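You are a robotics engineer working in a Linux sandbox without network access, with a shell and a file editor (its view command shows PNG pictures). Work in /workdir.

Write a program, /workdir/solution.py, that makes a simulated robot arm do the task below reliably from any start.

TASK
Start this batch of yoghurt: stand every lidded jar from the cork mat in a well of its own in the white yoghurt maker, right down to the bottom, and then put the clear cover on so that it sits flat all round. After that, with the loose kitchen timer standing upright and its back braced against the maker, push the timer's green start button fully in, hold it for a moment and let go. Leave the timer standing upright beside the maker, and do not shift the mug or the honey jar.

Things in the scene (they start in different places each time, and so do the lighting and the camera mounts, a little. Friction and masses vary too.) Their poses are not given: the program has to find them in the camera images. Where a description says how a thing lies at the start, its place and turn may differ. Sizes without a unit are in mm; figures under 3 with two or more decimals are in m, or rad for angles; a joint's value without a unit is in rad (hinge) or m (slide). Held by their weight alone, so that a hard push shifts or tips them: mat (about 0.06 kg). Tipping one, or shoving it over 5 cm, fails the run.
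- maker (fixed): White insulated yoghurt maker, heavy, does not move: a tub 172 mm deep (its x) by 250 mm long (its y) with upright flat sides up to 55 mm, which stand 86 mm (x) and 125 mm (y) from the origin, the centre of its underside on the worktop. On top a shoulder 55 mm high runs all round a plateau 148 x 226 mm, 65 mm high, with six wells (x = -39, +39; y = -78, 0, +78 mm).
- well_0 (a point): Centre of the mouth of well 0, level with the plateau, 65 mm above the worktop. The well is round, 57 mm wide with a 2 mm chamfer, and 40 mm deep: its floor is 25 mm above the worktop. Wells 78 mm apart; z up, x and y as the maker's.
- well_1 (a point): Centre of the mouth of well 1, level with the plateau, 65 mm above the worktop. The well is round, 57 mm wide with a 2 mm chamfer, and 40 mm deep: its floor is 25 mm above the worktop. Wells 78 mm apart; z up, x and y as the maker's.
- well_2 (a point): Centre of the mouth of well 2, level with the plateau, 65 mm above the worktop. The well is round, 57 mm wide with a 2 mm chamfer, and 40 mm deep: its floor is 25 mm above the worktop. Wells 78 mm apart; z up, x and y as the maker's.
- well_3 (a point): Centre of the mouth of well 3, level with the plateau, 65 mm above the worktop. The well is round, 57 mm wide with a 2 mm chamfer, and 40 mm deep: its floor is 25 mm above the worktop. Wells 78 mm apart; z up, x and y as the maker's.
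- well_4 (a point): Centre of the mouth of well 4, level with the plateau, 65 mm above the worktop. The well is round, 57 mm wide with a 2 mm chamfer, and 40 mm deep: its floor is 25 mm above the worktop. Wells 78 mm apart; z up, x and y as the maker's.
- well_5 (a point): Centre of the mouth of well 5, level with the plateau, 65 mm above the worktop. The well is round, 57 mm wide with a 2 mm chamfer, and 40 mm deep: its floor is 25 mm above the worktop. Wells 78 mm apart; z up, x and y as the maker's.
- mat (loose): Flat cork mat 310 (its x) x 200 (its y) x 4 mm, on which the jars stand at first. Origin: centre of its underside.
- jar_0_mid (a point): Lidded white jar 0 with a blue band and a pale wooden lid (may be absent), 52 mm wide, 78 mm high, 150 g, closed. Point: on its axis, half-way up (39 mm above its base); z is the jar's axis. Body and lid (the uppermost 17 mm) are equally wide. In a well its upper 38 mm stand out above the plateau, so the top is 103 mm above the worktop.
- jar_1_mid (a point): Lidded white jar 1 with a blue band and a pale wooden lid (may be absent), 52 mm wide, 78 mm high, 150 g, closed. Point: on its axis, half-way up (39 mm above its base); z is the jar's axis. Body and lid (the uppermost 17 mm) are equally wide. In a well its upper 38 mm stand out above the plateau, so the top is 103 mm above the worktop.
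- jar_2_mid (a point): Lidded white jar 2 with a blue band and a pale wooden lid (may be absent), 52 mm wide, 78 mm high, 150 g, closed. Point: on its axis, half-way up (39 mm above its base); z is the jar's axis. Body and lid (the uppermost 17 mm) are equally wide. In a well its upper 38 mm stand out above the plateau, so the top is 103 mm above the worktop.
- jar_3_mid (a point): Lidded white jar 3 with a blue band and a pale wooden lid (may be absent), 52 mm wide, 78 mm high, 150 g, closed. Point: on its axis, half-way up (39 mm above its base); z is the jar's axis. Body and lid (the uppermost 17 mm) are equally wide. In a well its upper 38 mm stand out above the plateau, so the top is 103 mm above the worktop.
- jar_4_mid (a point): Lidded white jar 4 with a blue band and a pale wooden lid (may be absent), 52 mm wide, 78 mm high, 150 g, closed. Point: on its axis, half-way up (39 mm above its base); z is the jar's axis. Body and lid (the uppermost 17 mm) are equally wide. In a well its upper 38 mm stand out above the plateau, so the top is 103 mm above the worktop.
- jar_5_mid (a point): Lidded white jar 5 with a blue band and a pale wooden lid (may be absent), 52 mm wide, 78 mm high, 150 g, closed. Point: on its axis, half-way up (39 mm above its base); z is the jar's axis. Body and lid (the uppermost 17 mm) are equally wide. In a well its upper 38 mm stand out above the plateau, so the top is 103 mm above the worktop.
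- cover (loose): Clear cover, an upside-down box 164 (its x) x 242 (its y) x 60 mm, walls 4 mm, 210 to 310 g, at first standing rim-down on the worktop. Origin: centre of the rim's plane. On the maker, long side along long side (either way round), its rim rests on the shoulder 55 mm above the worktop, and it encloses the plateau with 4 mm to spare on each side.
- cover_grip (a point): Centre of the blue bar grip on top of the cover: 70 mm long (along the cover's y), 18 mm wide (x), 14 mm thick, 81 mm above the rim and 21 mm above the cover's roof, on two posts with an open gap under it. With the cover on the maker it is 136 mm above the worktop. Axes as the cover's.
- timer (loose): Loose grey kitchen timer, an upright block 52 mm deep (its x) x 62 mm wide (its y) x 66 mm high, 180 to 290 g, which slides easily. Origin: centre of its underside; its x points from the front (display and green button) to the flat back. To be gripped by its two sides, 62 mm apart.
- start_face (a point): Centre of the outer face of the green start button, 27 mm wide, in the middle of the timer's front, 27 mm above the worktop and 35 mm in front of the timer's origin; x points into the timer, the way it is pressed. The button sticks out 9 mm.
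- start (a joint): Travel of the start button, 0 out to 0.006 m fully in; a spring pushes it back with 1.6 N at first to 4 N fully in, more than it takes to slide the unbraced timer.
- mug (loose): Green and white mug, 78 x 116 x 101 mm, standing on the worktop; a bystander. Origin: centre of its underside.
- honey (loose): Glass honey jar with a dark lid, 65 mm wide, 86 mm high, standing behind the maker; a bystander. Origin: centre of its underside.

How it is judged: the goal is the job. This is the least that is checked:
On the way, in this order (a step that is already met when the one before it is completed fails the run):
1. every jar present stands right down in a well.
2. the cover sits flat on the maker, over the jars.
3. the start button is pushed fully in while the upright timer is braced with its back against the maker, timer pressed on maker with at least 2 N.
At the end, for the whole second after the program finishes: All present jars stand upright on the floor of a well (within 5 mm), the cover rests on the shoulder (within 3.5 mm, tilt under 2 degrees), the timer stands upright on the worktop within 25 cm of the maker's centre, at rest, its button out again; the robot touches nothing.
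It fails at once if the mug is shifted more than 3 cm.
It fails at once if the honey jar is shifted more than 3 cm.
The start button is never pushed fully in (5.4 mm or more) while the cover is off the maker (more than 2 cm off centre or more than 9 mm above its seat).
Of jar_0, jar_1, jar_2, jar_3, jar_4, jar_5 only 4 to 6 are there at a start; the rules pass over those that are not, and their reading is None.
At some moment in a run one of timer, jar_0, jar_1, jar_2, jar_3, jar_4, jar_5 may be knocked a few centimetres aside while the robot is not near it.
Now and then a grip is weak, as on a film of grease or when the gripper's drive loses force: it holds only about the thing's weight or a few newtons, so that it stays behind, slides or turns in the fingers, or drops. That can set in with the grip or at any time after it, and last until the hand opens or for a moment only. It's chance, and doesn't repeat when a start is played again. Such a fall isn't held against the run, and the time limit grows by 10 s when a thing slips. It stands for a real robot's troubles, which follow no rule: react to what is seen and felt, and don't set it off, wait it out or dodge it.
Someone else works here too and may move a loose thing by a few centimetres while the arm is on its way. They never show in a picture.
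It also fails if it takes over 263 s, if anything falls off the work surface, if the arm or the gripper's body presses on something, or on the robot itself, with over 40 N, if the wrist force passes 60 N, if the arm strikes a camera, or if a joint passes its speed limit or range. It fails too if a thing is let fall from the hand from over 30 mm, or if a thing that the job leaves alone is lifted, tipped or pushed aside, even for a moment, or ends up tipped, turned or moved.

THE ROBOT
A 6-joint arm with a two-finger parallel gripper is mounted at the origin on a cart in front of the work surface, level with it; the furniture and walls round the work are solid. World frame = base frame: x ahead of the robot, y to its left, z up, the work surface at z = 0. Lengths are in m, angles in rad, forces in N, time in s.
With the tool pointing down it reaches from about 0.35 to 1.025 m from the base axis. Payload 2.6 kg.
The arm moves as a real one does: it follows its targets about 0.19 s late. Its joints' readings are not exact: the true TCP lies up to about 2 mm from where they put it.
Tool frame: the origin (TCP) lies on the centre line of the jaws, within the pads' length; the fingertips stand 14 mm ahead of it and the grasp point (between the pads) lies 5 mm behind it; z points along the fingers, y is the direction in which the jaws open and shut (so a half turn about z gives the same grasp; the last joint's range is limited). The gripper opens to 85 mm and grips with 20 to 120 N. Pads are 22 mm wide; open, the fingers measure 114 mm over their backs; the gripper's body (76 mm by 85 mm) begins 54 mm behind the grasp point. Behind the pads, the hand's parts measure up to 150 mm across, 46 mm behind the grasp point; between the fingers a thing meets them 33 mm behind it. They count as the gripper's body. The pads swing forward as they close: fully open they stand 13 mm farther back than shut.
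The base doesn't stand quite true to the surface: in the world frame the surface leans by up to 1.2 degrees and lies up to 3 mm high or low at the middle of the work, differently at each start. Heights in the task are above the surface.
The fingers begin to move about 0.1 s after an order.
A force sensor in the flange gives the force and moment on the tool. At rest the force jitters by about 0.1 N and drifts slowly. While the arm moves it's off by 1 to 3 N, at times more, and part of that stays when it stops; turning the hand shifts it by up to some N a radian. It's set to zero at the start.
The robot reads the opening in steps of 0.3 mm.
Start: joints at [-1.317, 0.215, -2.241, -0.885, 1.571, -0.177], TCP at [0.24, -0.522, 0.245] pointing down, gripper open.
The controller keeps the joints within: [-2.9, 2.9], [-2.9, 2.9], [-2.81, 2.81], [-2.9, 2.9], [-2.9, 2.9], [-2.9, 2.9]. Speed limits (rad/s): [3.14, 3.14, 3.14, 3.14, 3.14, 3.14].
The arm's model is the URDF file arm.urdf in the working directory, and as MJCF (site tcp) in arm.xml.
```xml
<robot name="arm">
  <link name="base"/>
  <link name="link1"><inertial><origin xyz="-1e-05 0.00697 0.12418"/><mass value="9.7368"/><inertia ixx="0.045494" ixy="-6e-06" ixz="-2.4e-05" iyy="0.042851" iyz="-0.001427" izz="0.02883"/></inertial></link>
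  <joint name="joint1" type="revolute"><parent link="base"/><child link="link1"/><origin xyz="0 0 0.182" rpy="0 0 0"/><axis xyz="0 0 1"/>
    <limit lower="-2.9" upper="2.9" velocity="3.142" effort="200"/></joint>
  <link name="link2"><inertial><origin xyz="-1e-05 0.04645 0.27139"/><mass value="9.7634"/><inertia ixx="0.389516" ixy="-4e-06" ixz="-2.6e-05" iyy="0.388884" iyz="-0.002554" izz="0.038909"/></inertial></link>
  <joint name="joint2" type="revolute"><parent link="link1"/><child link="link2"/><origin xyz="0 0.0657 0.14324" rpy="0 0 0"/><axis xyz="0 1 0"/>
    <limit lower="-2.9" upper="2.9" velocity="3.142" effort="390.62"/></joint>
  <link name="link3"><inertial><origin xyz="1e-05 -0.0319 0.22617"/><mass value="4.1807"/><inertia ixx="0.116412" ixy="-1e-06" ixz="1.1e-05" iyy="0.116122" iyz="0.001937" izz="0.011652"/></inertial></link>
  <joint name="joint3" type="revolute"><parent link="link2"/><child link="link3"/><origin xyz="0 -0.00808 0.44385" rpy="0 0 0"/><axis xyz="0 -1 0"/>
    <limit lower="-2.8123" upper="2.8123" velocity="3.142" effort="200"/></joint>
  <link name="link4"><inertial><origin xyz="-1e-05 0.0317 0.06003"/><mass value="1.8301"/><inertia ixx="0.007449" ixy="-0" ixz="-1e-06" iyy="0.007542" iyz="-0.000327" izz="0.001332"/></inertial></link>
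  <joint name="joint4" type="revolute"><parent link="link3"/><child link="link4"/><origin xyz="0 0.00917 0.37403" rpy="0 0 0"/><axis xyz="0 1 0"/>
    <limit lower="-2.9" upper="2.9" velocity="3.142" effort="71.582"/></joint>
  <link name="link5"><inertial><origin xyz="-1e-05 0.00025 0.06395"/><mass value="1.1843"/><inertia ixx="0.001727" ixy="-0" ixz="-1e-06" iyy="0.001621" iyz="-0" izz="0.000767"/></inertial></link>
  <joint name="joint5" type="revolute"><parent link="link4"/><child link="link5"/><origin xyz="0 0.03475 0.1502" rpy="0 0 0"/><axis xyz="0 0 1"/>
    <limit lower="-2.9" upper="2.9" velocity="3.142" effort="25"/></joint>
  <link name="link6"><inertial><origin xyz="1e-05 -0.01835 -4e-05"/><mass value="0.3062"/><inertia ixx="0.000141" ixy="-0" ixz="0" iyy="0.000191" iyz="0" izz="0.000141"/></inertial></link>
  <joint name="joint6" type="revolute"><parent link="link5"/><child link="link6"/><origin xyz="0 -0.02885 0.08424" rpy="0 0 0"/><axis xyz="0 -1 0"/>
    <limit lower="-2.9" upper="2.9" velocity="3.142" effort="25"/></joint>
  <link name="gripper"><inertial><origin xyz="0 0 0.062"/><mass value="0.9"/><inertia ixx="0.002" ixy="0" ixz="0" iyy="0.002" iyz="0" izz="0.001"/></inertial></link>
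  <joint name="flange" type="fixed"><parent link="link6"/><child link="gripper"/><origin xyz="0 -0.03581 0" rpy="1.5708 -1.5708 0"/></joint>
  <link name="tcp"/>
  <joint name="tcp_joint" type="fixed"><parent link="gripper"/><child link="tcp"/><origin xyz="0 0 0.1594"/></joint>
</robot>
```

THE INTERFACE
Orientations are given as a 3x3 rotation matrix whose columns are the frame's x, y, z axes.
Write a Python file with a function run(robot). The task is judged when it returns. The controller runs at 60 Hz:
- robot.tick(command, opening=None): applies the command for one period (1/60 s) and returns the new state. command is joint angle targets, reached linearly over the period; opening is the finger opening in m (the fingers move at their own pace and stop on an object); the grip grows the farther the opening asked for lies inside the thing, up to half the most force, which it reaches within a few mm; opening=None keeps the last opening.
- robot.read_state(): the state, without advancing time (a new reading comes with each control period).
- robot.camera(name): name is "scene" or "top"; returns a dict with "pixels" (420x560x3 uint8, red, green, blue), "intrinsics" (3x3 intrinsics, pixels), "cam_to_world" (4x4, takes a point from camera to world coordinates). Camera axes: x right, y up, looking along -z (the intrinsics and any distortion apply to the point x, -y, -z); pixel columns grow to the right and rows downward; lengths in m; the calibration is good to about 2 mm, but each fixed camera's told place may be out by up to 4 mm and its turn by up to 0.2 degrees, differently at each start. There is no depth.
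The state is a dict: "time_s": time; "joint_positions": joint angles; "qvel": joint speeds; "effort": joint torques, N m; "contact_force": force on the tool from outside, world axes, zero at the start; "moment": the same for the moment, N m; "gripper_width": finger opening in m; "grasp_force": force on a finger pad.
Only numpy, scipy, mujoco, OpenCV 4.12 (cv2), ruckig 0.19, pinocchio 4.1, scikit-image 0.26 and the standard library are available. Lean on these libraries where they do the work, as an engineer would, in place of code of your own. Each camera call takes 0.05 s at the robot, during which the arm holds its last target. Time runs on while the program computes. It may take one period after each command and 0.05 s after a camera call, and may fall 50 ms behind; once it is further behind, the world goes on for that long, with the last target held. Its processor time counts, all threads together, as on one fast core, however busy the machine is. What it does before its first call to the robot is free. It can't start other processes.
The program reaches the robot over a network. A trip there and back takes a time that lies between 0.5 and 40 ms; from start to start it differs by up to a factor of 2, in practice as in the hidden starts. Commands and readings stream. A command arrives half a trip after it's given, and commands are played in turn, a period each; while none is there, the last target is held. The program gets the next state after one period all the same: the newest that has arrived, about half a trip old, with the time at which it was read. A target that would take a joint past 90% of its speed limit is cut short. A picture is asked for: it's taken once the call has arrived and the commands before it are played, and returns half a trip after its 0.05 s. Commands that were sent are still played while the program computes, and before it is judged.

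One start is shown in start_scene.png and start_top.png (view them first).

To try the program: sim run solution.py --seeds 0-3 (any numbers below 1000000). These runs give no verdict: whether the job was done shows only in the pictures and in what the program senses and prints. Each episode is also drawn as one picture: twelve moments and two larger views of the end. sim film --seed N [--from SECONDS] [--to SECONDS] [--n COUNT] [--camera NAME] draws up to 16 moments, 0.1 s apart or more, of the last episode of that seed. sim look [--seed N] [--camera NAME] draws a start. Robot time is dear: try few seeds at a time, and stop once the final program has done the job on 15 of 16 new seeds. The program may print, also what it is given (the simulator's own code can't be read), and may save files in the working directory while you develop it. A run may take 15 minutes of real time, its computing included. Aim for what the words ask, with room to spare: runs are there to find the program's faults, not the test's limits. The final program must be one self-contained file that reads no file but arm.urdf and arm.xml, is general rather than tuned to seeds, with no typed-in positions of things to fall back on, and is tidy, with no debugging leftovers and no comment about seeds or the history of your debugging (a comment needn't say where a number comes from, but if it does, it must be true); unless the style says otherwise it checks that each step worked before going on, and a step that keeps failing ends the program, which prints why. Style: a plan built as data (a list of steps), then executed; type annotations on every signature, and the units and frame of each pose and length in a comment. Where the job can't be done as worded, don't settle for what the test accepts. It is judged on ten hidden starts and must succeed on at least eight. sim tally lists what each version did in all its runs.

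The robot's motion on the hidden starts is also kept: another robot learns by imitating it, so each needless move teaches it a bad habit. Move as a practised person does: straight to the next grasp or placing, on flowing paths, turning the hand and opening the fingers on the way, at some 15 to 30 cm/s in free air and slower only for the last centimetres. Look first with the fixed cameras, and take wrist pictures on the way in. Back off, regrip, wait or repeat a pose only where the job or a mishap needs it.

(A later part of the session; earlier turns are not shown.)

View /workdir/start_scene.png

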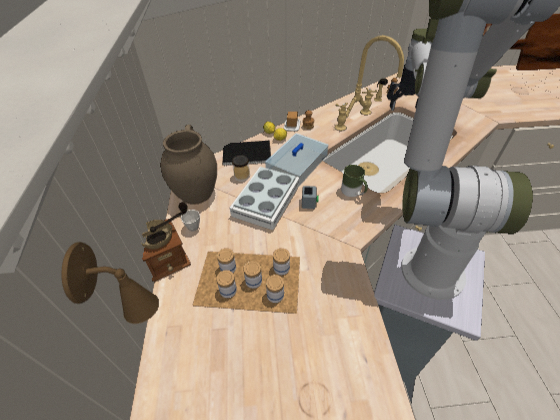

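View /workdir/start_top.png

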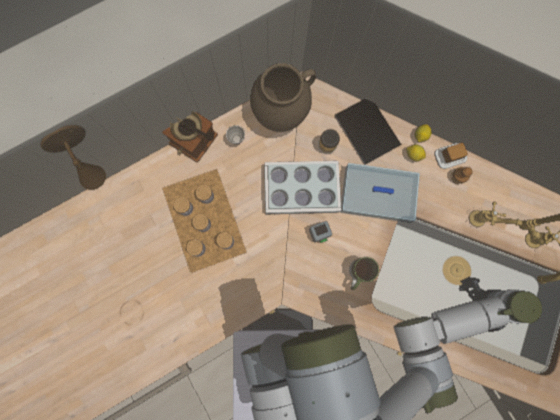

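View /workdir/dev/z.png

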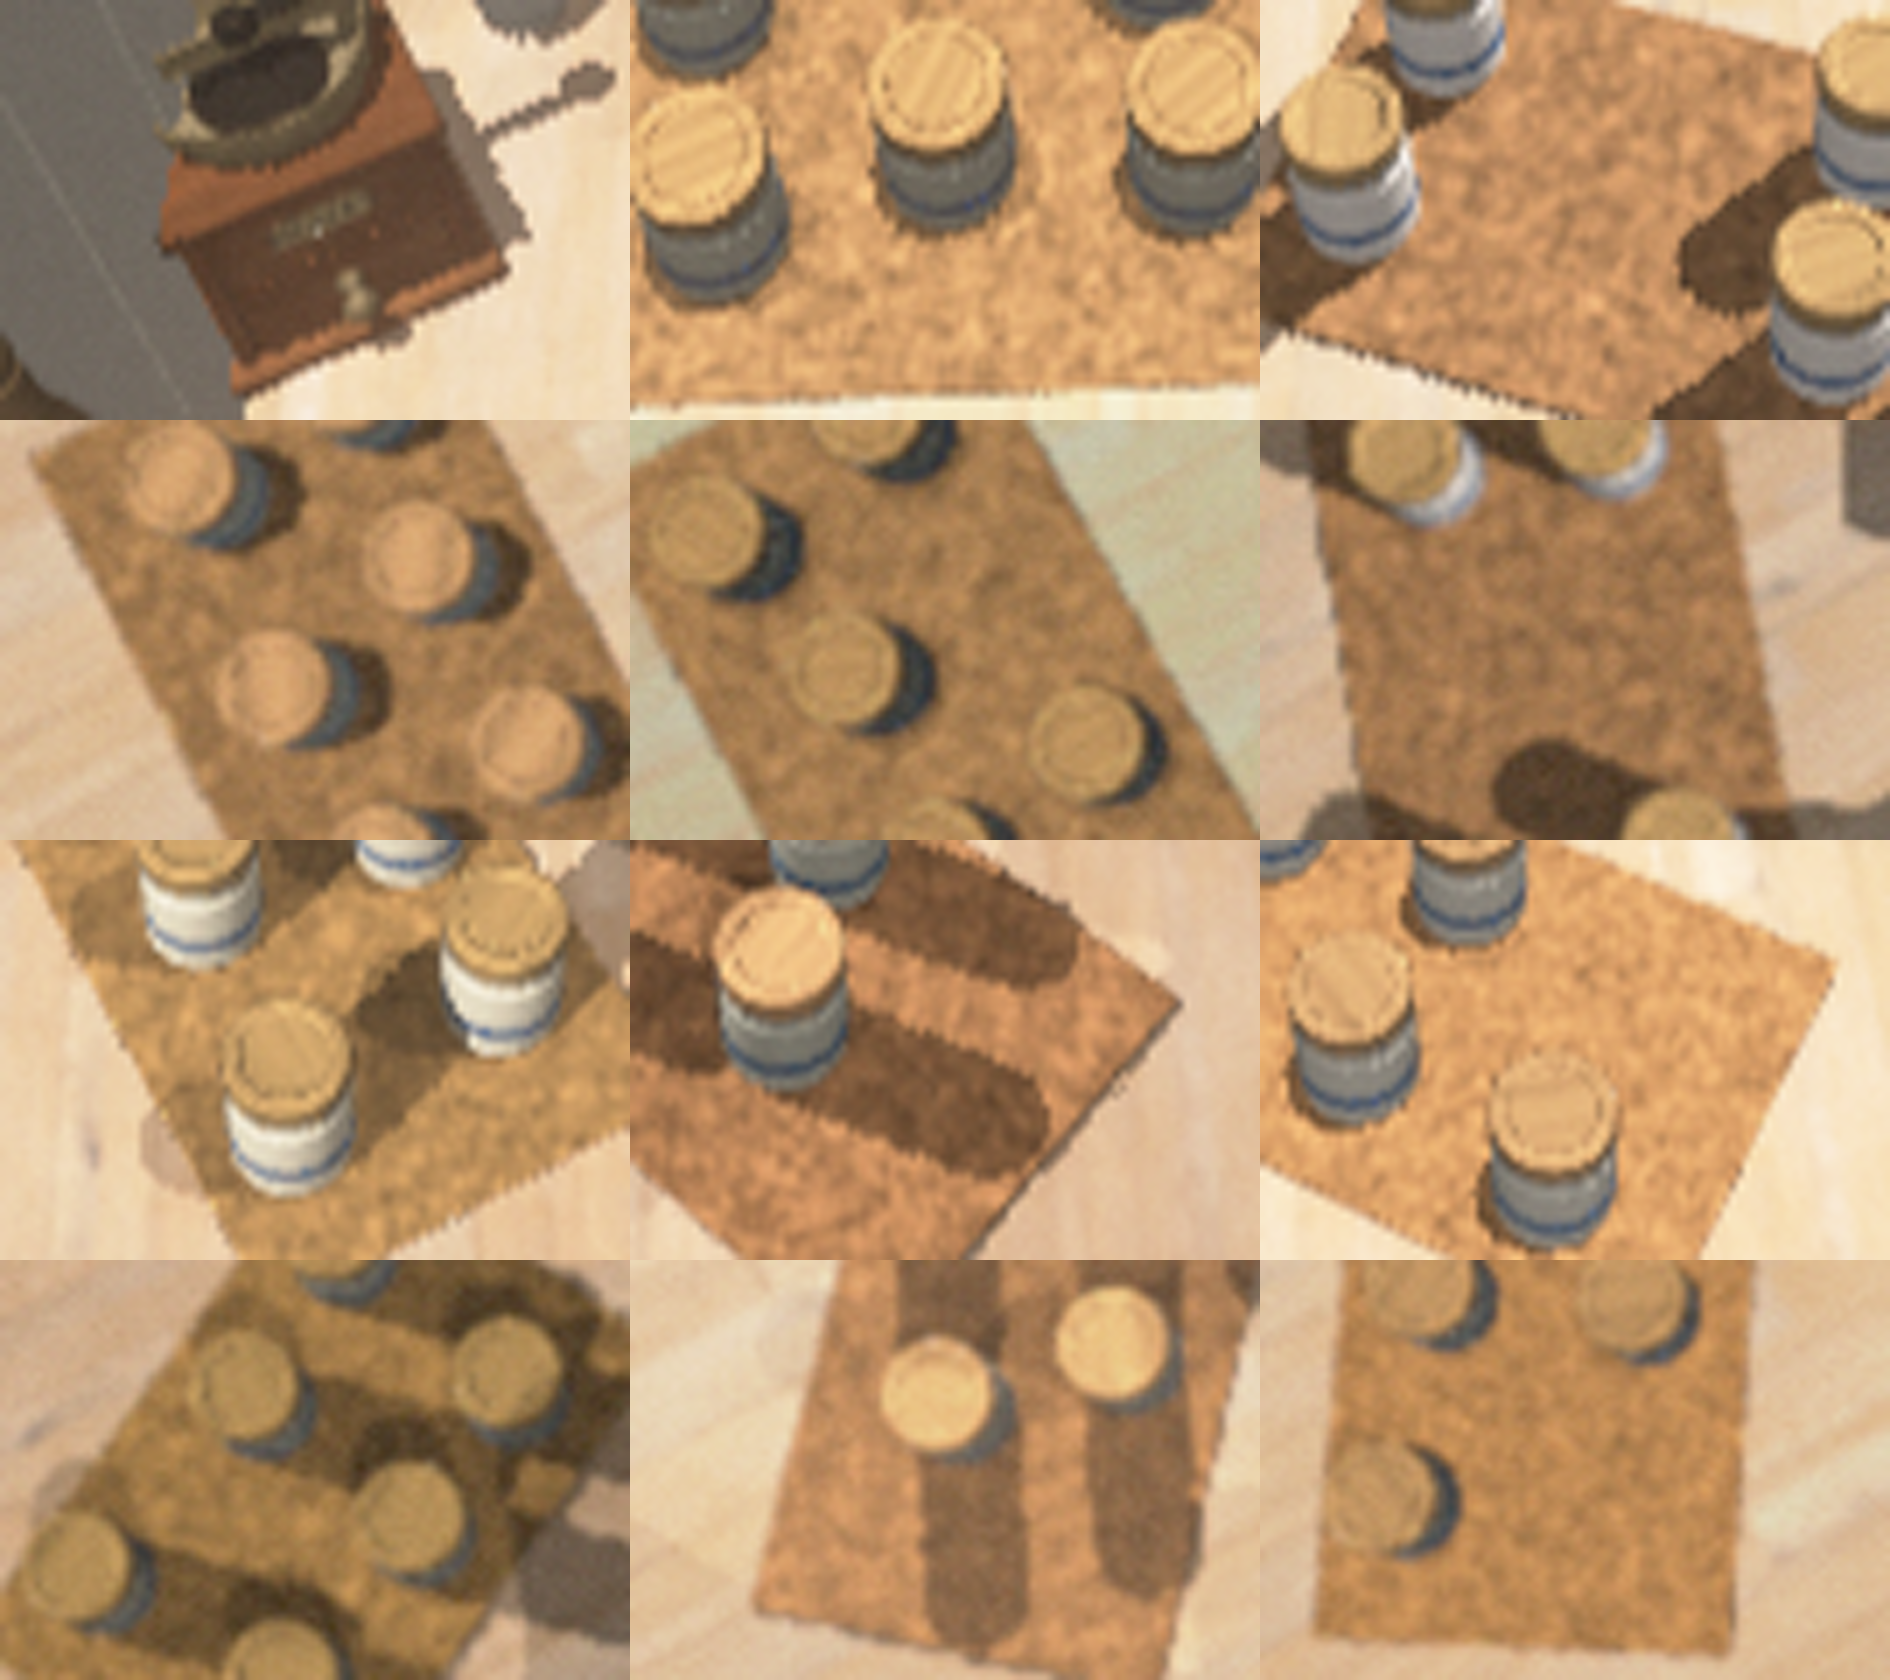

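```bash
cd /workdir; cat > dev/vis.py <<'E'
from __future__ import annotations
import cv2, numpy as np
from dataclasses import dataclass
from typing import Callable
from scipy.spatial.transform import Rotation
from scipy.optimize import least_squares
cv2.setNumThreads(1)
Array=np.ndarray
UP=np.array([0.,0.,1.])
WELLS=np.array([(x,y) for x in (0.039,-0.039) for y in (-0.078,0,0.078)])
def rot_z(a):
    c,s=np.cos(a),np.sin(a); return np.array([[c,-s,0],[s,c,0],[0,0,1.]])
def place(pose,pts):
    return pts@rot_z(pose[3]).T+pose[:3]
class View:
    def __init__(s,pixels,K,T):
        s.rgb=pixels.astype(np.float32); s.K=K; s.T=T; s.eye=T[:3,3]
        s.M=K@np.diag([1,-1,-1.])@T[:3,:3].T
    def project(s,P):
        h=(P-s.eye)@s.M.T
        return h[...,:2]/h[...,2:]
    def at_height(s,uv,z):
        d=np.concatenate([uv,np.ones(uv.shape[:-1]+(1,))],-1)@np.linalg.inv(s.M).T
        return s.eye+d*((z-s.eye[2])/d[...,2:])
    def pick(s,uv):
        m=uv.astype(np.float32).reshape(uv.shape[0],-1,2)
        return cv2.remap(s.rgb,m,None,cv2.INTER_LINEAR,borderMode=cv2.BORDER_REPLICATE).reshape(uv.shape[:-1]+(3,))
    def colour(s,P): return s.pick(s.project(P))
def grey(c): return (c[...,0]+c[...,1]+c[...,2])/3
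def warmth(c): return (c[...,0]-c[...,2])/(3*grey(c)+20)
def blueness(c): return (c[...,2]-np.maximum(c[...,0],c[...,1]))/(3*grey(c)+20)
def greenness(c): return (c[...,1]-np.maximum(c[...,0],c[...,2]))/(3*grey(c)+20)
def grid(c,half,step,z):
    x=c[0]+np.arange(-half[0],half[0]+1e-9,step); y=c[1]+np.arange(-half[1],half[1]+1e-9,step)
    return np.stack(np.broadcast_arrays(x[:,None],y[None,:],z),-1)
@dataclass
class Edge:
    points:Array; along:Array; outward:Array; cue:Callable; step:float
def arc(c,r,ang,cue,step,out=None):
    n=np.stack([np.cos(ang),np.sin(ang),0*ang],1)
    return Edge(np.asarray(c)+r*n,np.cross(UP,n),n if out is None else np.tile(out,(len(n),1)),cue,step)
def line(a,b,out,n,cue,step):
    a,b=np.asarray(a,float),np.asarray(b,float); t=(np.arange(n)[:,None]+.5)/n
    return Edge(a+t*(b-a),np.tile((b-a)/np.linalg.norm(b-a),(n,1)),np.tile(out,(n,1)),cue,step)
def measure(view,pose,edges,reach):
    R=rot_z(pose[3]); P=np.vstack([e.points for e in edges])@R.T+pose[:3]
    uv=view.project(P)
    t=view.project(P+1e-3*np.vstack([e.along for e in edges])@R.T)-uv
    o=view.project(P+1e-3*np.vstack([e.outward for e in edges])@R.T)-uv
    n=np.stack([t[:,1],-t[:,0]],1); n/=np.linalg.norm(n,axis=1,keepdims=True); n*=np.sign((n*o).sum(1))[:,None]
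    off=np.arange(-reach-1.25,reach+1.26,.25)
    col=view.pick(uv[:,None]+off[None,:,None]*n[:,None])
    g=[];i=0
    for e in edges:
        c=col[i:i+len(e.points)]; i+=len(c)
        if e.cue is None: g.append(np.linalg.norm(c[:,8:]-c[:,:-8],axis=2)/e.step)
        else:
            f=e.cue(c); g.append((f[:,6:]-f[:,:-6])[:,1:-1]/e.step)
    g=np.vstack(g); off=off[4:-4]
    k=(g*np.exp(-.25*(off/reach)**2)).argmax(1); peak=g[np.arange(len(g)),k]
    w=np.clip(g-.5*peak[:,None],0,None)*(np.abs(off-off[k][:,None])<=1.25)+1e-9
    d=(w*off).sum(1)/w.sum(1)
    return P,uv,n,d,np.clip(2*peak-1,0,1)
def fit(views,pose,model,free,reaches=(3,2,1.5,1.5)):
    pose=np.array(pose,float); free=list(free)
    for reach in reaches:
        J,D,W=[],[],[]
        for v in views:
            edges=model(rot_z(-pose[3])@(v.eye-pose[:3]))
            P,uv,n,d,w=measure(v,pose,edges,reach)
            mv=[*np.eye(3),np.cross(UP,P-pose[:3])]
            J.append(np.stack([((v.project(P+1e-4*mv[k])-uv)*n).sum(1)/1e-4 for k in free],1)); D.append(d); W.append(w)
        J,D,W=np.vstack(J),np.concatenate(D),np.concatenate(W)
        x=np.zeros(len(free)); w=W
        for _ in range(4):
            x=np.linalg.solve(J.T@(J*w[:,None])+np.eye(len(free)),J.T@(w*D))
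            r=D-J@x; w=W/(1+(r/(.3*reach))**2)
        pose[free]+=x
    return pose,float((W*(np.abs(r)<.8)).mean())
PAR=dict(well=0.0295,lidz=0.061,base=0.002,rb=0.026,px=0.003,pw=0.015,pl=0.02,bz=0.088)
def maker_edges(eye):
    a=np.arange(24)*np.pi/12
    return [arc([*w,.065],PAR['well'],a,grey,20) for w in WELLS]
def jar_edges(eye):
    b=np.arctan2(eye[1],eye[0]); a=b+np.linspace(-1.15,1.15,14)
    E=[arc([0,0,PAR['lidz']],.026,a,warmth,.07,UP),arc([0,0,PAR['base']],PAR['rb'],a,warmth,.07)]
    for s in (-1,1):
        n=np.array([np.cos(b+s*1.545),np.sin(b+s*1.545),0])
        E.append(line(.026*n+.008*UP,.026*n+.052*UP,n,8,warmth,.07))
    return E
def rect(c,hx,hy,n,cue,step,trim):
    c=np.asarray(c); E=[]
    for s in (-1,1):
        E.append(line(c+[s*hx,-hy+trim,0],c+[s*hx,hy-trim,0],[s,0,0],n,cue,step))
        E.append(line(c+[-hx+trim,s*hy,0],c+[hx-trim,s*hy,0],[0,s,0],n,cue,step))
    return E
def timer_edges(eye):
    return rect([PAR['px'],0,.066],PAR['pw'],PAR['pl'],10,grey,10,.003)
def silhouette(eye,hx,hy,z0,z1,n,cue,step,trim):
    E=[]
    for lo,hi in zip(rect([0,0,z0],hx,hy,n,cue,step,trim),rect([0,0,z1],hx,hy,n,cue,step,trim)):
        E.append(lo if (eye-lo.points[0])@lo.outward[0]>0 else hi)
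    return E
def unblue(c): return -blueness(c)
def cover_edges(eye):
    return silhouette(eye,.082,.121,0,.06,24,None,25,.008)
def bar_edges(eye):
    return silhouette(eye,.009,.035,.074,.088,8,unblue,.06,.003)
AREA=((0.62,0.05),(0.42,0.7))
def find_maker(top):
    G=grid(*AREA,.005,.065); img=grey(top.colour(G)).astype(np.float32); best=(-1,)
    L=grid((0,0),(.125,.125),.005,0.)
    for yaw in np.radians(np.arange(-88,90,4)):
        p=(L@rot_z(yaw))[...,:2]; r=np.linalg.norm(p[:,:,None]-WELLS,axis=3).min(2)
        ins=(np.abs(p)<[.078,.117]).all(2); t=np.clip((r-.029)/.004,-1,1); t=((t-t[ins].mean())*ins).astype(np.float32)
        m=cv2.matchTemplate(img,t,cv2.TM_CCORR); i,j=np.unravel_index(m.argmax(),m.shape)
        if m[i,j]>best[0]: best=(m[i,j],[*G[i+25,j+25,:2],0,yaw])
    return fit([top],best[1],maker_edges,(0,1,3))
def find_cover(top):
    G=grid(*AREA,.003,.084); m=(blueness(top.colour(G))>.1).astype(np.uint8)
    n,lab,st,_=cv2.connectedComponentsWithStats(m); k=1+st[1:,4].argmax(); p=G[lab==k][:,:2]
    ax=np.linalg.eigh(np.cov(p.T))[1][:,0]
    return np.array([*p.mean(0),0,np.arctan2(ax[1],ax[0])]),len(p)
def find_timer(top):
    G=grid(*AREA,.003,.03); m=cv2.blur(greenness(top.colour(G)),(3,3)); b=G[np.unravel_index(m.argmax(),m.shape)]
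    H=grid(b,(.009,.009),.003,0.).reshape(-1,3); best=(-1e9,)
    inner=grid((.003,0),(.011,.016),.0053,.066).reshape(-1,3); ring=np.vstack([e.points for e in rect([.002,0,.066],.02,.0255,6,None,0,0)])
    for yaw in np.radians(np.arange(0,360,8)):
        R=rot_z(yaw); c=H+R@[.032,0,0]
        a=grey(top.colour(c[:,None]+inner@R.T)); r=grey(top.colour(c[:,None]+ring@R.T))
        s=np.clip((r-a.mean(1)[:,None])/30,-1,1).mean(1)-a.std(1)/20-r.std(1)/40
        if s.max()>best[0]: best=(s.max(),[*c[s.argmax()],yaw])
    return fit([top],best[1],timer_edges,(0,1,3),(2,1.5,1.5,1.5))
def jar_score(view,C):
    t=view.eye-C; t[:,2]=0; t/=np.linalg.norm(t,axis=1,keepdims=True); s=np.cross(UP,t)
    def at(r,a,z): return C[:,None]+(r*np.cos(a))[:,None]*t[:,None]+(r*np.sin(a))[:,None]*s[:,None]+np.broadcast_to(z,a.shape)[:,None]*UP
    lid=warmth(view.colour(at(.017,np.arange(6)*np.pi/3,.078)))
    body=warmth(view.colour(at(.026,np.tile([-.9,0,.9],2),np.repeat([.016,.044],3))))
    return np.clip((lid-.08)/.08,0,1).mean(1)*np.clip((.12-body)/.07,0,1).mean(1)
def find_jars(views,centre,half,z=.004):
    C=grid(centre,half,.005,z).reshape(-1,3)
    for v in views: C=C[warmth(v.colour((C+.078*UP)[None]))[0]>.13] if len(C)<32000 else C[np.concatenate([warmth(v.colour((c+.078*UP)[None]))[0] for c in np.array_split(C,3)])>.13]
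    s=np.mean([jar_score(v,C) for v in views],0); out=[]
    while len(s) and s.max()>.5:
        c=C[s.argmax()]; out.append((s.max(),*fit(views,[*c,0],jar_edges,(0,1))))
        s[np.linalg.norm(C-c,axis=1)<.04]=0
    return out
def views_of(d): return [View(d[n]['pixels'],d[n]['intrinsics'],d[n]['cam_to_world']) for n in ('top','scene')]
E
cat > dev/t1.py <<'E'
import sys,pickle,time; sys.path.insert(0,'dev')
from vis import *
np.set_printoptions(precision=3,suppress=True,linewidth=200)
for s in range(40):
    top,sc=V=views_of(pickle.load(open(f'data/s{s}.pkl','rb')))
    t0=time.time();m,q=find_maker(top);t1=time.time(); c,n=find_cover(top); c,qc=fit([top],c,cover_edges,(0,1,3)); t,qt=find_timer(top);t2=time.time()
    J=find_jars(V,*AREA); t3=time.time()
    print(s,m,round(q,2),c,n,round(qc,2),t,round(qt,2),' '.join(f'{a:.2f}/{b:.2f}' for a,_,b in J),np.diff([t0,t1,t2,t3]))
E
OMP_NUM_THREADS=1 python dev/t1.py
```

```text
0 [ 0.661 -0.038  0.    -0.179] 0.98 [ 0.587 -0.35   0.    -3.11 ] 135 0.9 [ 0.496 -0.109  0.     0.153] 1.0 0.83/0.59 0.76/0.54 0.71/0.49 0.70/0.58 0.70/0.61 0.65/0.29 0.61/0.53 [0.101 0.05  0.051]
1 [0.586 0.028 0.    0.16 ] 0.98 [ 0.586 -0.354  0.    -2.973] 120 0.53 [ 0.455 -0.14   0.     0.739] 1.0 0.75/0.29 0.72/0.54 0.65/0.55 0.61/0.52 0.60/0.25 0.58/0.55 0.57/0.09 0.51/0.56 [0.101 0.039 0.039]
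2 [ 0.64  -0.029  0.    -0.15 ] 0.98 [ 0.581 -0.389  0.    -3.012] 120 0.89 [ 0.447 -0.1    0.     0.438] 1.0 0.86/0.72 0.85/0.72 0.80/0.67 0.79/0.69 0.73/0.65 0.65/0.70 0.58/0.31 [0.061 0.028 0.033]
3 [ 0.601 -0.031  0.     0.029] 1.0 [ 0.576 -0.344  0.    -3.087] 120 0.73 [0.44  0.022 0.    4.883] 0.6 0.88/0.76 0.87/0.76 0.83/0.41 0.83/0.74 0.80/0.73 [0.065 0.035 0.029]
4 [ 0.635 -0.081  0.    -0.152] 0.99 [ 0.492 -0.32   0.    -2.325] 124 0.54 [ 0.477 -0.065  0.     0.785] 1.0 0.83/0.20 0.77/0.61 0.74/0.59 0.72/0.16 0.71/0.15 0.68/0.17 0.65/0.49 0.63/0.56 0.60/0.36 0.54/0.20 0.52/0.08 [0.067 0.03  0.057]
5 [ 0.619 -0.047  0.    -0.081] 0.97 [ 0.569 -0.337  0.    -3.049] 126 0.76 [ 0.447 -0.097  0.     1.223] 1.0 0.82/0.22 0.68/0.38 0.63/0.15 0.63/0.16 0.60/0.15 0.59/0.54 0.57/0.57 0.56/0.10 0.51/0.44 [0.065 0.03  0.044]
6 [ 0.622 -0.049  0.    -0.044] 0.97 [ 0.586 -0.358  0.     2.977] 118 0.59 [0.462 0.012 0.    5.868] 1.0 0.81/0.19 0.68/0.53 0.67/0.57 0.64/0.61 0.63/0.60 0.61/0.58 0.60/0.06 0.55/0.16 0.55/0.18 0.51/0.61 [0.078 0.039 0.048]
7 [ 0.541  0.092  0.    -0.098] 1.0 [ 0.58  -0.334  0.    -3.037] 132 0.55 [ 0.517 -0.118  0.     2.143] 1.0 0.74/0.52 0.73/0.55 0.71/0.31 0.71/0.54 0.64/0.53 0.59/0.49 0.51/0.11 [0.063 0.033 0.033]
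8 [0.643 0.022 0.    0.103] 0.97 [ 0.613 -0.342  0.     2.996] 121 0.43 [ 0.452 -0.056  0.     6.091] 1.0 0.83/0.30 0.71/0.14 0.69/0.61 0.68/0.62 0.65/0.10 0.62/0.59 0.58/0.13 0.57/0.13 0.56/0.59 0.54/0.14 [0.063 0.028 0.047]
9 [ 0.653 -0.04   0.     0.1  ] 0.97 [ 0.591 -0.353  0.    -3.024] 117 0.36 [0.463 0.068 0.    0.49 ] 1.0 0.79/0.18 0.75/0.53 0.70/0.56 0.67/0.55 0.65/0.58 0.50/0.06 [0.099 0.049 0.048]
10 [ 0.604 -0.059  0.    -0.128] 1.0 [ 0.6   -0.33   0.     3.081] 125 0.72 [ 0.445 -0.066  0.     0.506] 1.0 0.85/0.64 0.81/0.36 0.80/0.71 0.73/0.60 0.66/0.52 0.63/0.61 [0.095 0.042 0.049]
11 [ 0.609 -0.045  0.    -0.167] 0.98 [ 0.616 -0.364  0.     3.037] 133 0.76 [ 0.445 -0.061  0.     0.204] 1.0 0.89/0.77 0.84/0.80 0.83/0.32 0.80/0.78 0.73/0.73 0.55/0.19 0.53/0.19 [0.095 0.047 0.055]
12 [ 0.599 -0.051  0.    -0.117] 0.99 [ 0.597 -0.348  0.     3.016] 123 0.76 [0.432 0.128 0.    4.392] 1.0 0.83/0.29 0.76/0.60 0.74/0.61 0.70/0.58 0.69/0.16 0.68/0.59 0.63/0.09 0.59/0.17 0.54/0.52 0.52/0.09 [0.095 0.041 0.074]
13 [ 0.636 -0.024  0.    -0.088] 1.0 [ 0.622 -0.342  0.    -3.068] 119 0.72 [ 0.456 -0.134  0.     0.239] 0.88 0.80/0.38 0.75/0.59 0.74/0.59 0.72/0.54 0.64/0.57 0.52/0.09 [0.097 0.047 0.045]
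14 [ 0.6   -0.019  0.     0.134] 0.99 [ 0.608 -0.333  0.     3.02 ] 130 0.55 [0.424 0.202 0.    0.698] 0.04 0.87/0.71 0.83/0.37 0.78/0.74 0.77/0.69 0.72/0.69 0.58/0.17 0.53/0.17 [0.091 0.044 0.062]
15 [ 0.637 -0.016  0.    -0.166] 0.96 [ 0.583 -0.342  0.    -2.961] 121 0.5 [ 0.457 -0.11   0.     0.35 ] 0.7 0.74/0.17 0.72/0.49 0.68/0.50 0.68/0.49 0.62/0.62 0.57/0.14 0.51/0.16 0.51/0.20 [0.067 0.032 0.036]
16 [ 0.552  0.067  0.    -0.052] 1.0 [ 0.625 -0.35   0.     2.99 ] 131 0.78 [ 0.414 -0.123  0.     1.374] 1.0 0.83/0.19 0.82/0.53 0.77/0.56 0.74/0.59 0.69/0.61 0.62/0.10 0.59/0.18 0.58/0.22 0.58/0.16 [0.092 0.043 0.061]
17 [ 0.629 -0.065  0.    -0.052] 0.99 [ 0.581 -0.343  0.     3.02 ] 105 0.89 [ 0.456 -0.156  0.     5.97 ] 1.0 0.75/0.36 0.63/0.52 0.61/0.54 0.60/0.56 0.54/0.52 0.54/0.55 [0.09  0.048 0.047]
18 [ 0.519  0.02   0.    -0.15 ] 1.0 [ 0.579 -0.338  0.     2.977] 129 0.82 [ 0.384 -0.179  0.     1.3  ] 1.0 0.83/0.42 0.73/0.62 0.71/0.58 0.71/0.57 0.66/0.58 [0.095 0.042 0.041]
19 [ 0.623 -0.014  0.    -0.16 ] 1.0 [ 0.609 -0.343  0.    -3.029] 121 0.8 [ 0.456 -0.04   0.     5.865] 0.93 0.83/0.44 0.73/0.51 0.65/0.54 0.60/0.11 0.58/0.56 0.57/0.48 0.57/0.60 [0.096 0.045 0.033]
20 [ 0.617 -0.053  0.     0.013] 0.79 [ 0.584 -0.362  0.    -3.022] 106 0.43 [ 0.446 -0.074  0.     0.229] 1.0 1.00/0.81 0.95/0.82 0.87/0.75 0.82/0.31 0.78/0.66 [0.061 0.027 0.025]
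21 [ 0.628  0.07   0.    -0.147] 0.99 [ 0.553 -0.294  0.    -2.523] 115 0.4 [0.454 0.016 0.    0.908] 0.98 0.83/0.41 0.66/0.52 0.62/0.57 0.56/0.57 0.52/0.47 0.52/0.16 0.50/0.14 [0.061 0.032 0.032]
22 [ 0.567 -0.093  0.     0.054] 0.99 [ 0.599 -0.369  0.    -3.03 ] 131 0.36 [0.45  0.107 0.    6.027] 1.0 0.78/0.26 0.70/0.58 0.64/0.59 0.64/0.66 0.62/0.67 [0.062 0.029 0.029]
23 [ 0.669 -0.066  0.    -0.14 ] 0.9 [ 0.504 -0.284  0.    -1.807] 131 0.73 [ 0.46  -0.115  0.     0.09 ] 1.0 0.84/0.78 0.83/0.47 0.82/0.66 0.71/0.73 0.67/0.70 0.63/0.74 0.62/0.70 0.58/0.15 [0.064 0.035 0.04 ]
24 [0.621 0.064 0.    0.002] 0.98 [ 0.568 -0.331  0.     3.06 ] 128 0.54 [ 0.445 -0.054  0.     0.153] 1.0 0.83/0.18 0.77/0.20 0.70/0.12 0.58/0.08 0.55/0.55 0.54/0.11 0.54/0.33 0.50/0.49 [0.065 0.03  0.041]
25 [ 0.644 -0.002  0.    -0.047] 0.94 [ 0.537 -0.251  0.    -1.628] 110 0.78 [ 0.481 -0.04   0.     0.94 ] 1.0 0.79/0.76 0.75/0.27 0.75/0.84 0.68/0.75 0.68/0.62 0.59/0.18 [0.076 0.04  0.046]
26 [ 0.555 -0.061  0.     0.075] 1.0 [ 0.586 -0.356  0.     2.973] 117 0.54 [ 0.424 -0.207  0.     0.221] 1.0 0.94/0.75 0.91/0.76 0.89/0.68 0.87/0.74 0.83/0.78 0.76/0.22 0.67/0.64 [0.075 0.029 0.035]
27 [ 0.551  0.039  0.    -0.061] 1.0 [ 0.567 -0.255  0.    -1.992] 122 0.46 [ 0.406 -0.128  0.     1.812] 1.0 0.99/0.81 0.89/0.79 0.88/0.78 0.80/0.76 0.80/0.75 0.72/0.33 [0.069 0.032 0.037]
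28 [ 0.612  0.004  0.    -0.167] 1.0 [ 0.544 -0.277  0.    -1.736] 125 0.51 [ 0.438 -0.105  0.     0.384] 0.98 0.83/0.62 0.82/0.27 0.77/0.56 0.77/0.64 0.76/0.60 0.71/0.64 0.71/0.56 [0.064 0.027 0.033]
29 [ 0.611 -0.041  0.    -0.079] 0.99 [ 0.578 -0.332  0.    -3.121] 116 0.65 [0.455 0.018 0.    5.94 ] 0.98 0.79/0.33 0.68/0.55 0.68/0.53 0.66/0.54 0.58/0.55 [0.068 0.032 0.025]
30 [ 0.613 -0.051  0.     0.036] 0.94 [ 0.601 -0.34   0.    -3.081] 125 0.71 [ 0.446 -0.128  0.     6.054] 1.0 0.83/0.36 0.83/0.56 0.76/0.52 0.75/0.52 0.74/0.48 0.66/0.18 [0.071 0.03  0.031]
31 [ 0.621 -0.014  0.    -0.012] 1.0 [ 0.583 -0.347  0.     2.966] 130 0.79 [ 0.459 -0.183  0.     0.939] 1.0 0.83/0.37 0.58/0.50 0.56/0.57 0.55/0.14 0.51/0.09 [0.079 0.039 0.026]
32 [ 0.569  0.033  0.    -0.065] 0.99 [ 0.582 -0.332  0.    -3.072] 132 0.76 [ 0.463 -0.163  0.     1.782] 1.0 0.83/0.16 0.73/0.11 0.72/0.10 0.72/0.16 0.71/0.12 0.70/0.50 0.67/0.50 0.61/0.18 0.59/0.44 0.57/0.15 0.55/0.40 0.51/0.09 [0.097 0.046 0.085]
33 [ 0.64   0.017  0.    -0.089] 0.95 [ 0.589 -0.358  0.    -2.551] 124 0.64 [ 0.441 -0.053  0.     1.255] 1.0 0.84/0.63 0.83/0.30 0.83/0.57 0.75/0.54 0.73/0.63 0.66/0.11 0.65/0.46 0.58/0.16 [0.089 0.05  0.068]
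34 [ 0.609 -0.027  0.     0.054] 0.99 [ 0.59  -0.335  0.     3.088] 119 0.71 [ 0.451 -0.13   0.     0.287] 1.0 0.72/0.30 0.55/0.61 0.55/0.56 [0.09  0.041 0.025]
35 [0.608 0.03  0.    0.159] 1.0 [ 0.568 -0.359  0.     3.034] 116 0.66 [ 0.49  -0.142  0.     0.139] 1.0 0.83/0.42 0.54/0.46 0.54/0.48 [0.096 0.051 0.031]
36 [ 0.651 -0.05   0.    -0.033] 0.98 [ 0.596 -0.363  0.     3.044] 122 0.48 [ 0.493  0.025  0.    -0.012] 1.0 0.83/0.64 0.79/0.21 0.77/0.66 0.71/0.61 0.65/0.58 0.64/0.63 0.54/0.07 0.51/0.04 [0.094 0.042 0.055]
37 [0.614 0.083 0.    0.076] 0.99 [ 0.598 -0.366  0.     3.122] 129 0.51 [ 0.547 -0.11   0.     1.504] 1.0 0.83/0.73 0.83/0.23 0.82/0.68 0.74/0.76 0.71/0.70 0.66/0.12 0.65/0.71 0.65/0.75 0.65/0.16 0.51/0.17 [0.101 0.044 0.066]
38 [ 0.595 -0.022  0.     0.05 ] 0.99 [ 0.617 -0.347  0.    -3.132] 116 0.52 [ 0.455 -0.225  0.     1.665] 1.0 0.84/0.14 0.83/0.18 0.68/0.07 0.67/0.58 0.62/0.16 0.61/0.50 0.60/0.58 0.60/0.62 0.59/0.45 0.56/0.14 0.52/0.12 [0.092 0.048 0.078]
39 [ 0.631 -0.053  0.    -0.072] 1.0 [ 0.581 -0.336  0.    -3.132] 115 0.46 [0.434 0.084 0.    5.46 ] 1.0 0.83/0.27 0.72/0.36 0.72/0.54 0.72/0.57 0.69/0.54 0.68/0.13 0.67/0.46 0.66/0.54 0.60/0.16 0.60/0.08 0.53/0.11 [0.092 0.046 0.085]
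```

```bash
cd /workdir; cat > dev/t2.py <<'E'
import sys,pickle,time; sys.path.insert(0,'dev')
from vis import *
np.set_printoptions(precision=3,suppress=True,linewidth=200)
acc=[[],[]];prof=[[],[]]
zs=np.arange(-.014,.095,.002)
for s in range(40):
    top,sc=V=views_of(pickle.load(open(f'data/s{s}.pkl','rb')))
    for a,p,q in find_jars(V,*AREA):
        if q<.5: continue
        for i,v in enumerate(V):
            p2,q2=fit([v],p,jar_edges,(0,1))
            t=v.eye-p2[:3]; t[2]=0; t/=np.linalg.norm(t); sd=np.cross(UP,t)
            Z,L=np.meshgrid(np.arange(.2 if i==0 else .14,-.04,-.0005 if i else -.001)[:240],np.arange(-.045,.045,.0005),indexing='ij')
            if i==1: Z=Z-.04
            acc[i].append(v.colour(p2[:3]+Z[...,None]*UP+L[...,None]*sd+(np.sqrt(np.clip(.026**2-L**2,0,1)))[...,None]*t))
            prof[i].append(v.colour((p2[:3]+.026*t+zs[:,None]*UP)[None])[0])
for z,a,b in zip(zs,np.mean(prof[0],0),np.mean(prof[1],0)): print(round(z*1e3),a.round(),round(warmth(a),3),b.round(),round(warmth(b),3))
cv2.imwrite('dev/z.png',cv2.resize(np.hstack([np.mean(a,0) for a in acc])[...,::-1],None,fx=3,fy=3))
E
OMP_NUM_THREADS=1 python dev/t2.py
```

View /workdir/dev/z.png

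```text
-14 [143. 109.  74.] 0.197 [181. 137.  92.] 0.208
-12 [140. 107.  74.] 0.191 [178. 134.  90.] 0.208
-10 [136. 106.  75.] 0.183 [173. 130.  88.] 0.207
-8 [133. 104.  75.] 0.175 [168. 127.  86.] 0.204
-6 [129. 102.  75.] 0.165 [161. 123.  85.] 0.195
-4 [124.  99.  75.] 0.154 [154. 120.  86.] 0.179
-2 [120.  97.  75.] 0.142 [149. 120.  91.] 0.151
0 [116.  95.  76.] 0.129 [145. 122.  99.] 0.12
2 [111.  93.  77.] 0.115 [142. 125. 106.] 0.092
4 [107.  91.  77.] 0.101 [140. 127. 112.] 0.071
6 [103.  89.  78.] 0.086 [138. 128. 116.] 0.055
8 [99. 88. 78.] 0.071 [134. 127. 117.] 0.043
10 [95. 86. 79.] 0.057 [127. 121. 115.] 0.03
12 [92. 85. 80.] 0.044 [117. 113. 111.] 0.015
14 [89. 84. 80.] 0.033 [106. 105. 106.] -0.002
16 [87. 84. 81.] 0.024 [ 98.  99. 104.] -0.017
18 [86. 84. 82.] 0.017 [ 96.  98. 104.] -0.023
20 [86. 84. 82.] 0.012 [102. 102. 106.] -0.013
22 [86. 85. 83.] 0.01 [112. 110. 110.] 0.004
24 [87. 86. 84.] 0.009 [122. 118. 115.] 0.018
26 [87. 87. 85.] 0.01 [129. 124. 118.] 0.028
28 [89. 88. 85.] 0.011 [134. 128. 121.] 0.034
30 [90. 89. 86.] 0.013 [137. 131. 122.] 0.038
32 [91. 90. 87.] 0.015 [138. 131. 122.] 0.039
34 [93. 91. 87.] 0.018 [138. 132. 122.] 0.039
36 [94. 92. 88.] 0.021 [138. 132. 122.] 0.039
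38 [95. 93. 88.] 0.024 [138. 132. 122.] 0.039
40 [97. 94. 88.] 0.028 [139. 132. 123.] 0.039
42 [98. 94. 88.] 0.032 [141. 135. 125.] 0.038
44 [99. 95. 88.] 0.037 [146. 139. 130.] 0.038
46 [100.  95.  87.] 0.042 [151. 144. 134.] 0.037
48 [102.  95.  87.] 0.049 [154. 147. 137.] 0.037
50 [103.  96.  86.] 0.057 [154. 147. 137.] 0.038
52 [105.  96.  85.] 0.066 [150. 143. 132.] 0.041
54 [108.  97.  84.] 0.077 [142. 134. 123.] 0.047
56 [111.  98.  83.] 0.089 [133. 123. 110.] 0.058
58 [114. 100.  82.] 0.102 [124. 112.  97.] 0.076
60 [118. 102.  81.] 0.115 [119. 103.  86.] 0.101
62 [124. 105.  81.] 0.128 [117.  98.  76.] 0.13
64 [129. 109.  82.] 0.14 [118.  96.  71.] 0.154
66 [136. 113.  83.] 0.152 [125. 100.  72.] 0.169
68 [143. 118.  84.] 0.161 [139. 110.  77.] 0.18
70 [150. 123.  86.] 0.169 [161. 128.  88.] 0.185
72 [157. 128.  88.] 0.176 [186. 148. 101.] 0.186
74 [164. 133.  90.] 0.181 [206. 166. 113.] 0.185
76 [170. 138.  93.] 0.185 [219. 178. 121.] 0.182
78 [176. 143.  95.] 0.187 [225. 184. 125.] 0.179
80 [182. 147.  97.] 0.19 [226. 186. 126.] 0.178
82 [186. 151.  99.] 0.191 [224. 184. 125.] 0.178
84 [190. 154. 101.] 0.192 [223. 182. 124.] 0.18
86 [193. 156. 102.] 0.192 [223. 182. 124.] 0.18
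88 [195. 158. 103.] 0.192 [224. 184. 125.] 0.18
90 [196. 159. 104.] 0.193 [226. 186. 126.] 0.179
92 [197. 160. 104.] 0.193 [228. 188. 127.] 0.178
94 [198. 160. 105.] 0.192 [229. 189. 128.] 0.178
[ WARN:0@5.314] global loadsave.cpp:1063 imwrite_ Unsupported depth image for selected encoder is fallbacked to CV_8U.
```

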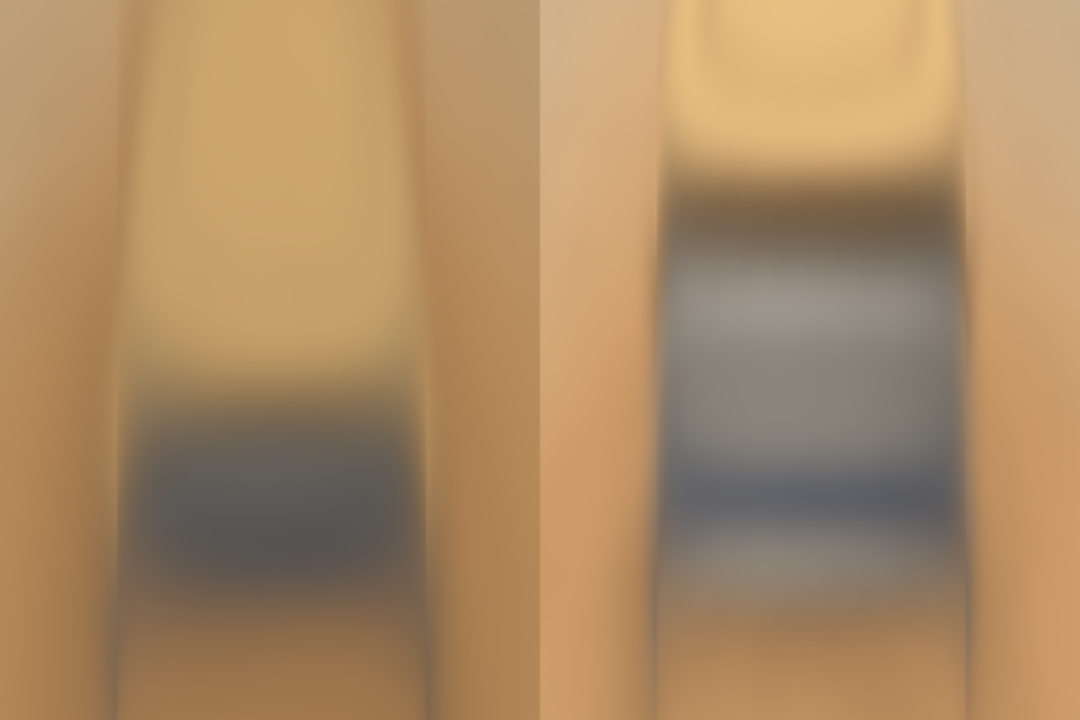

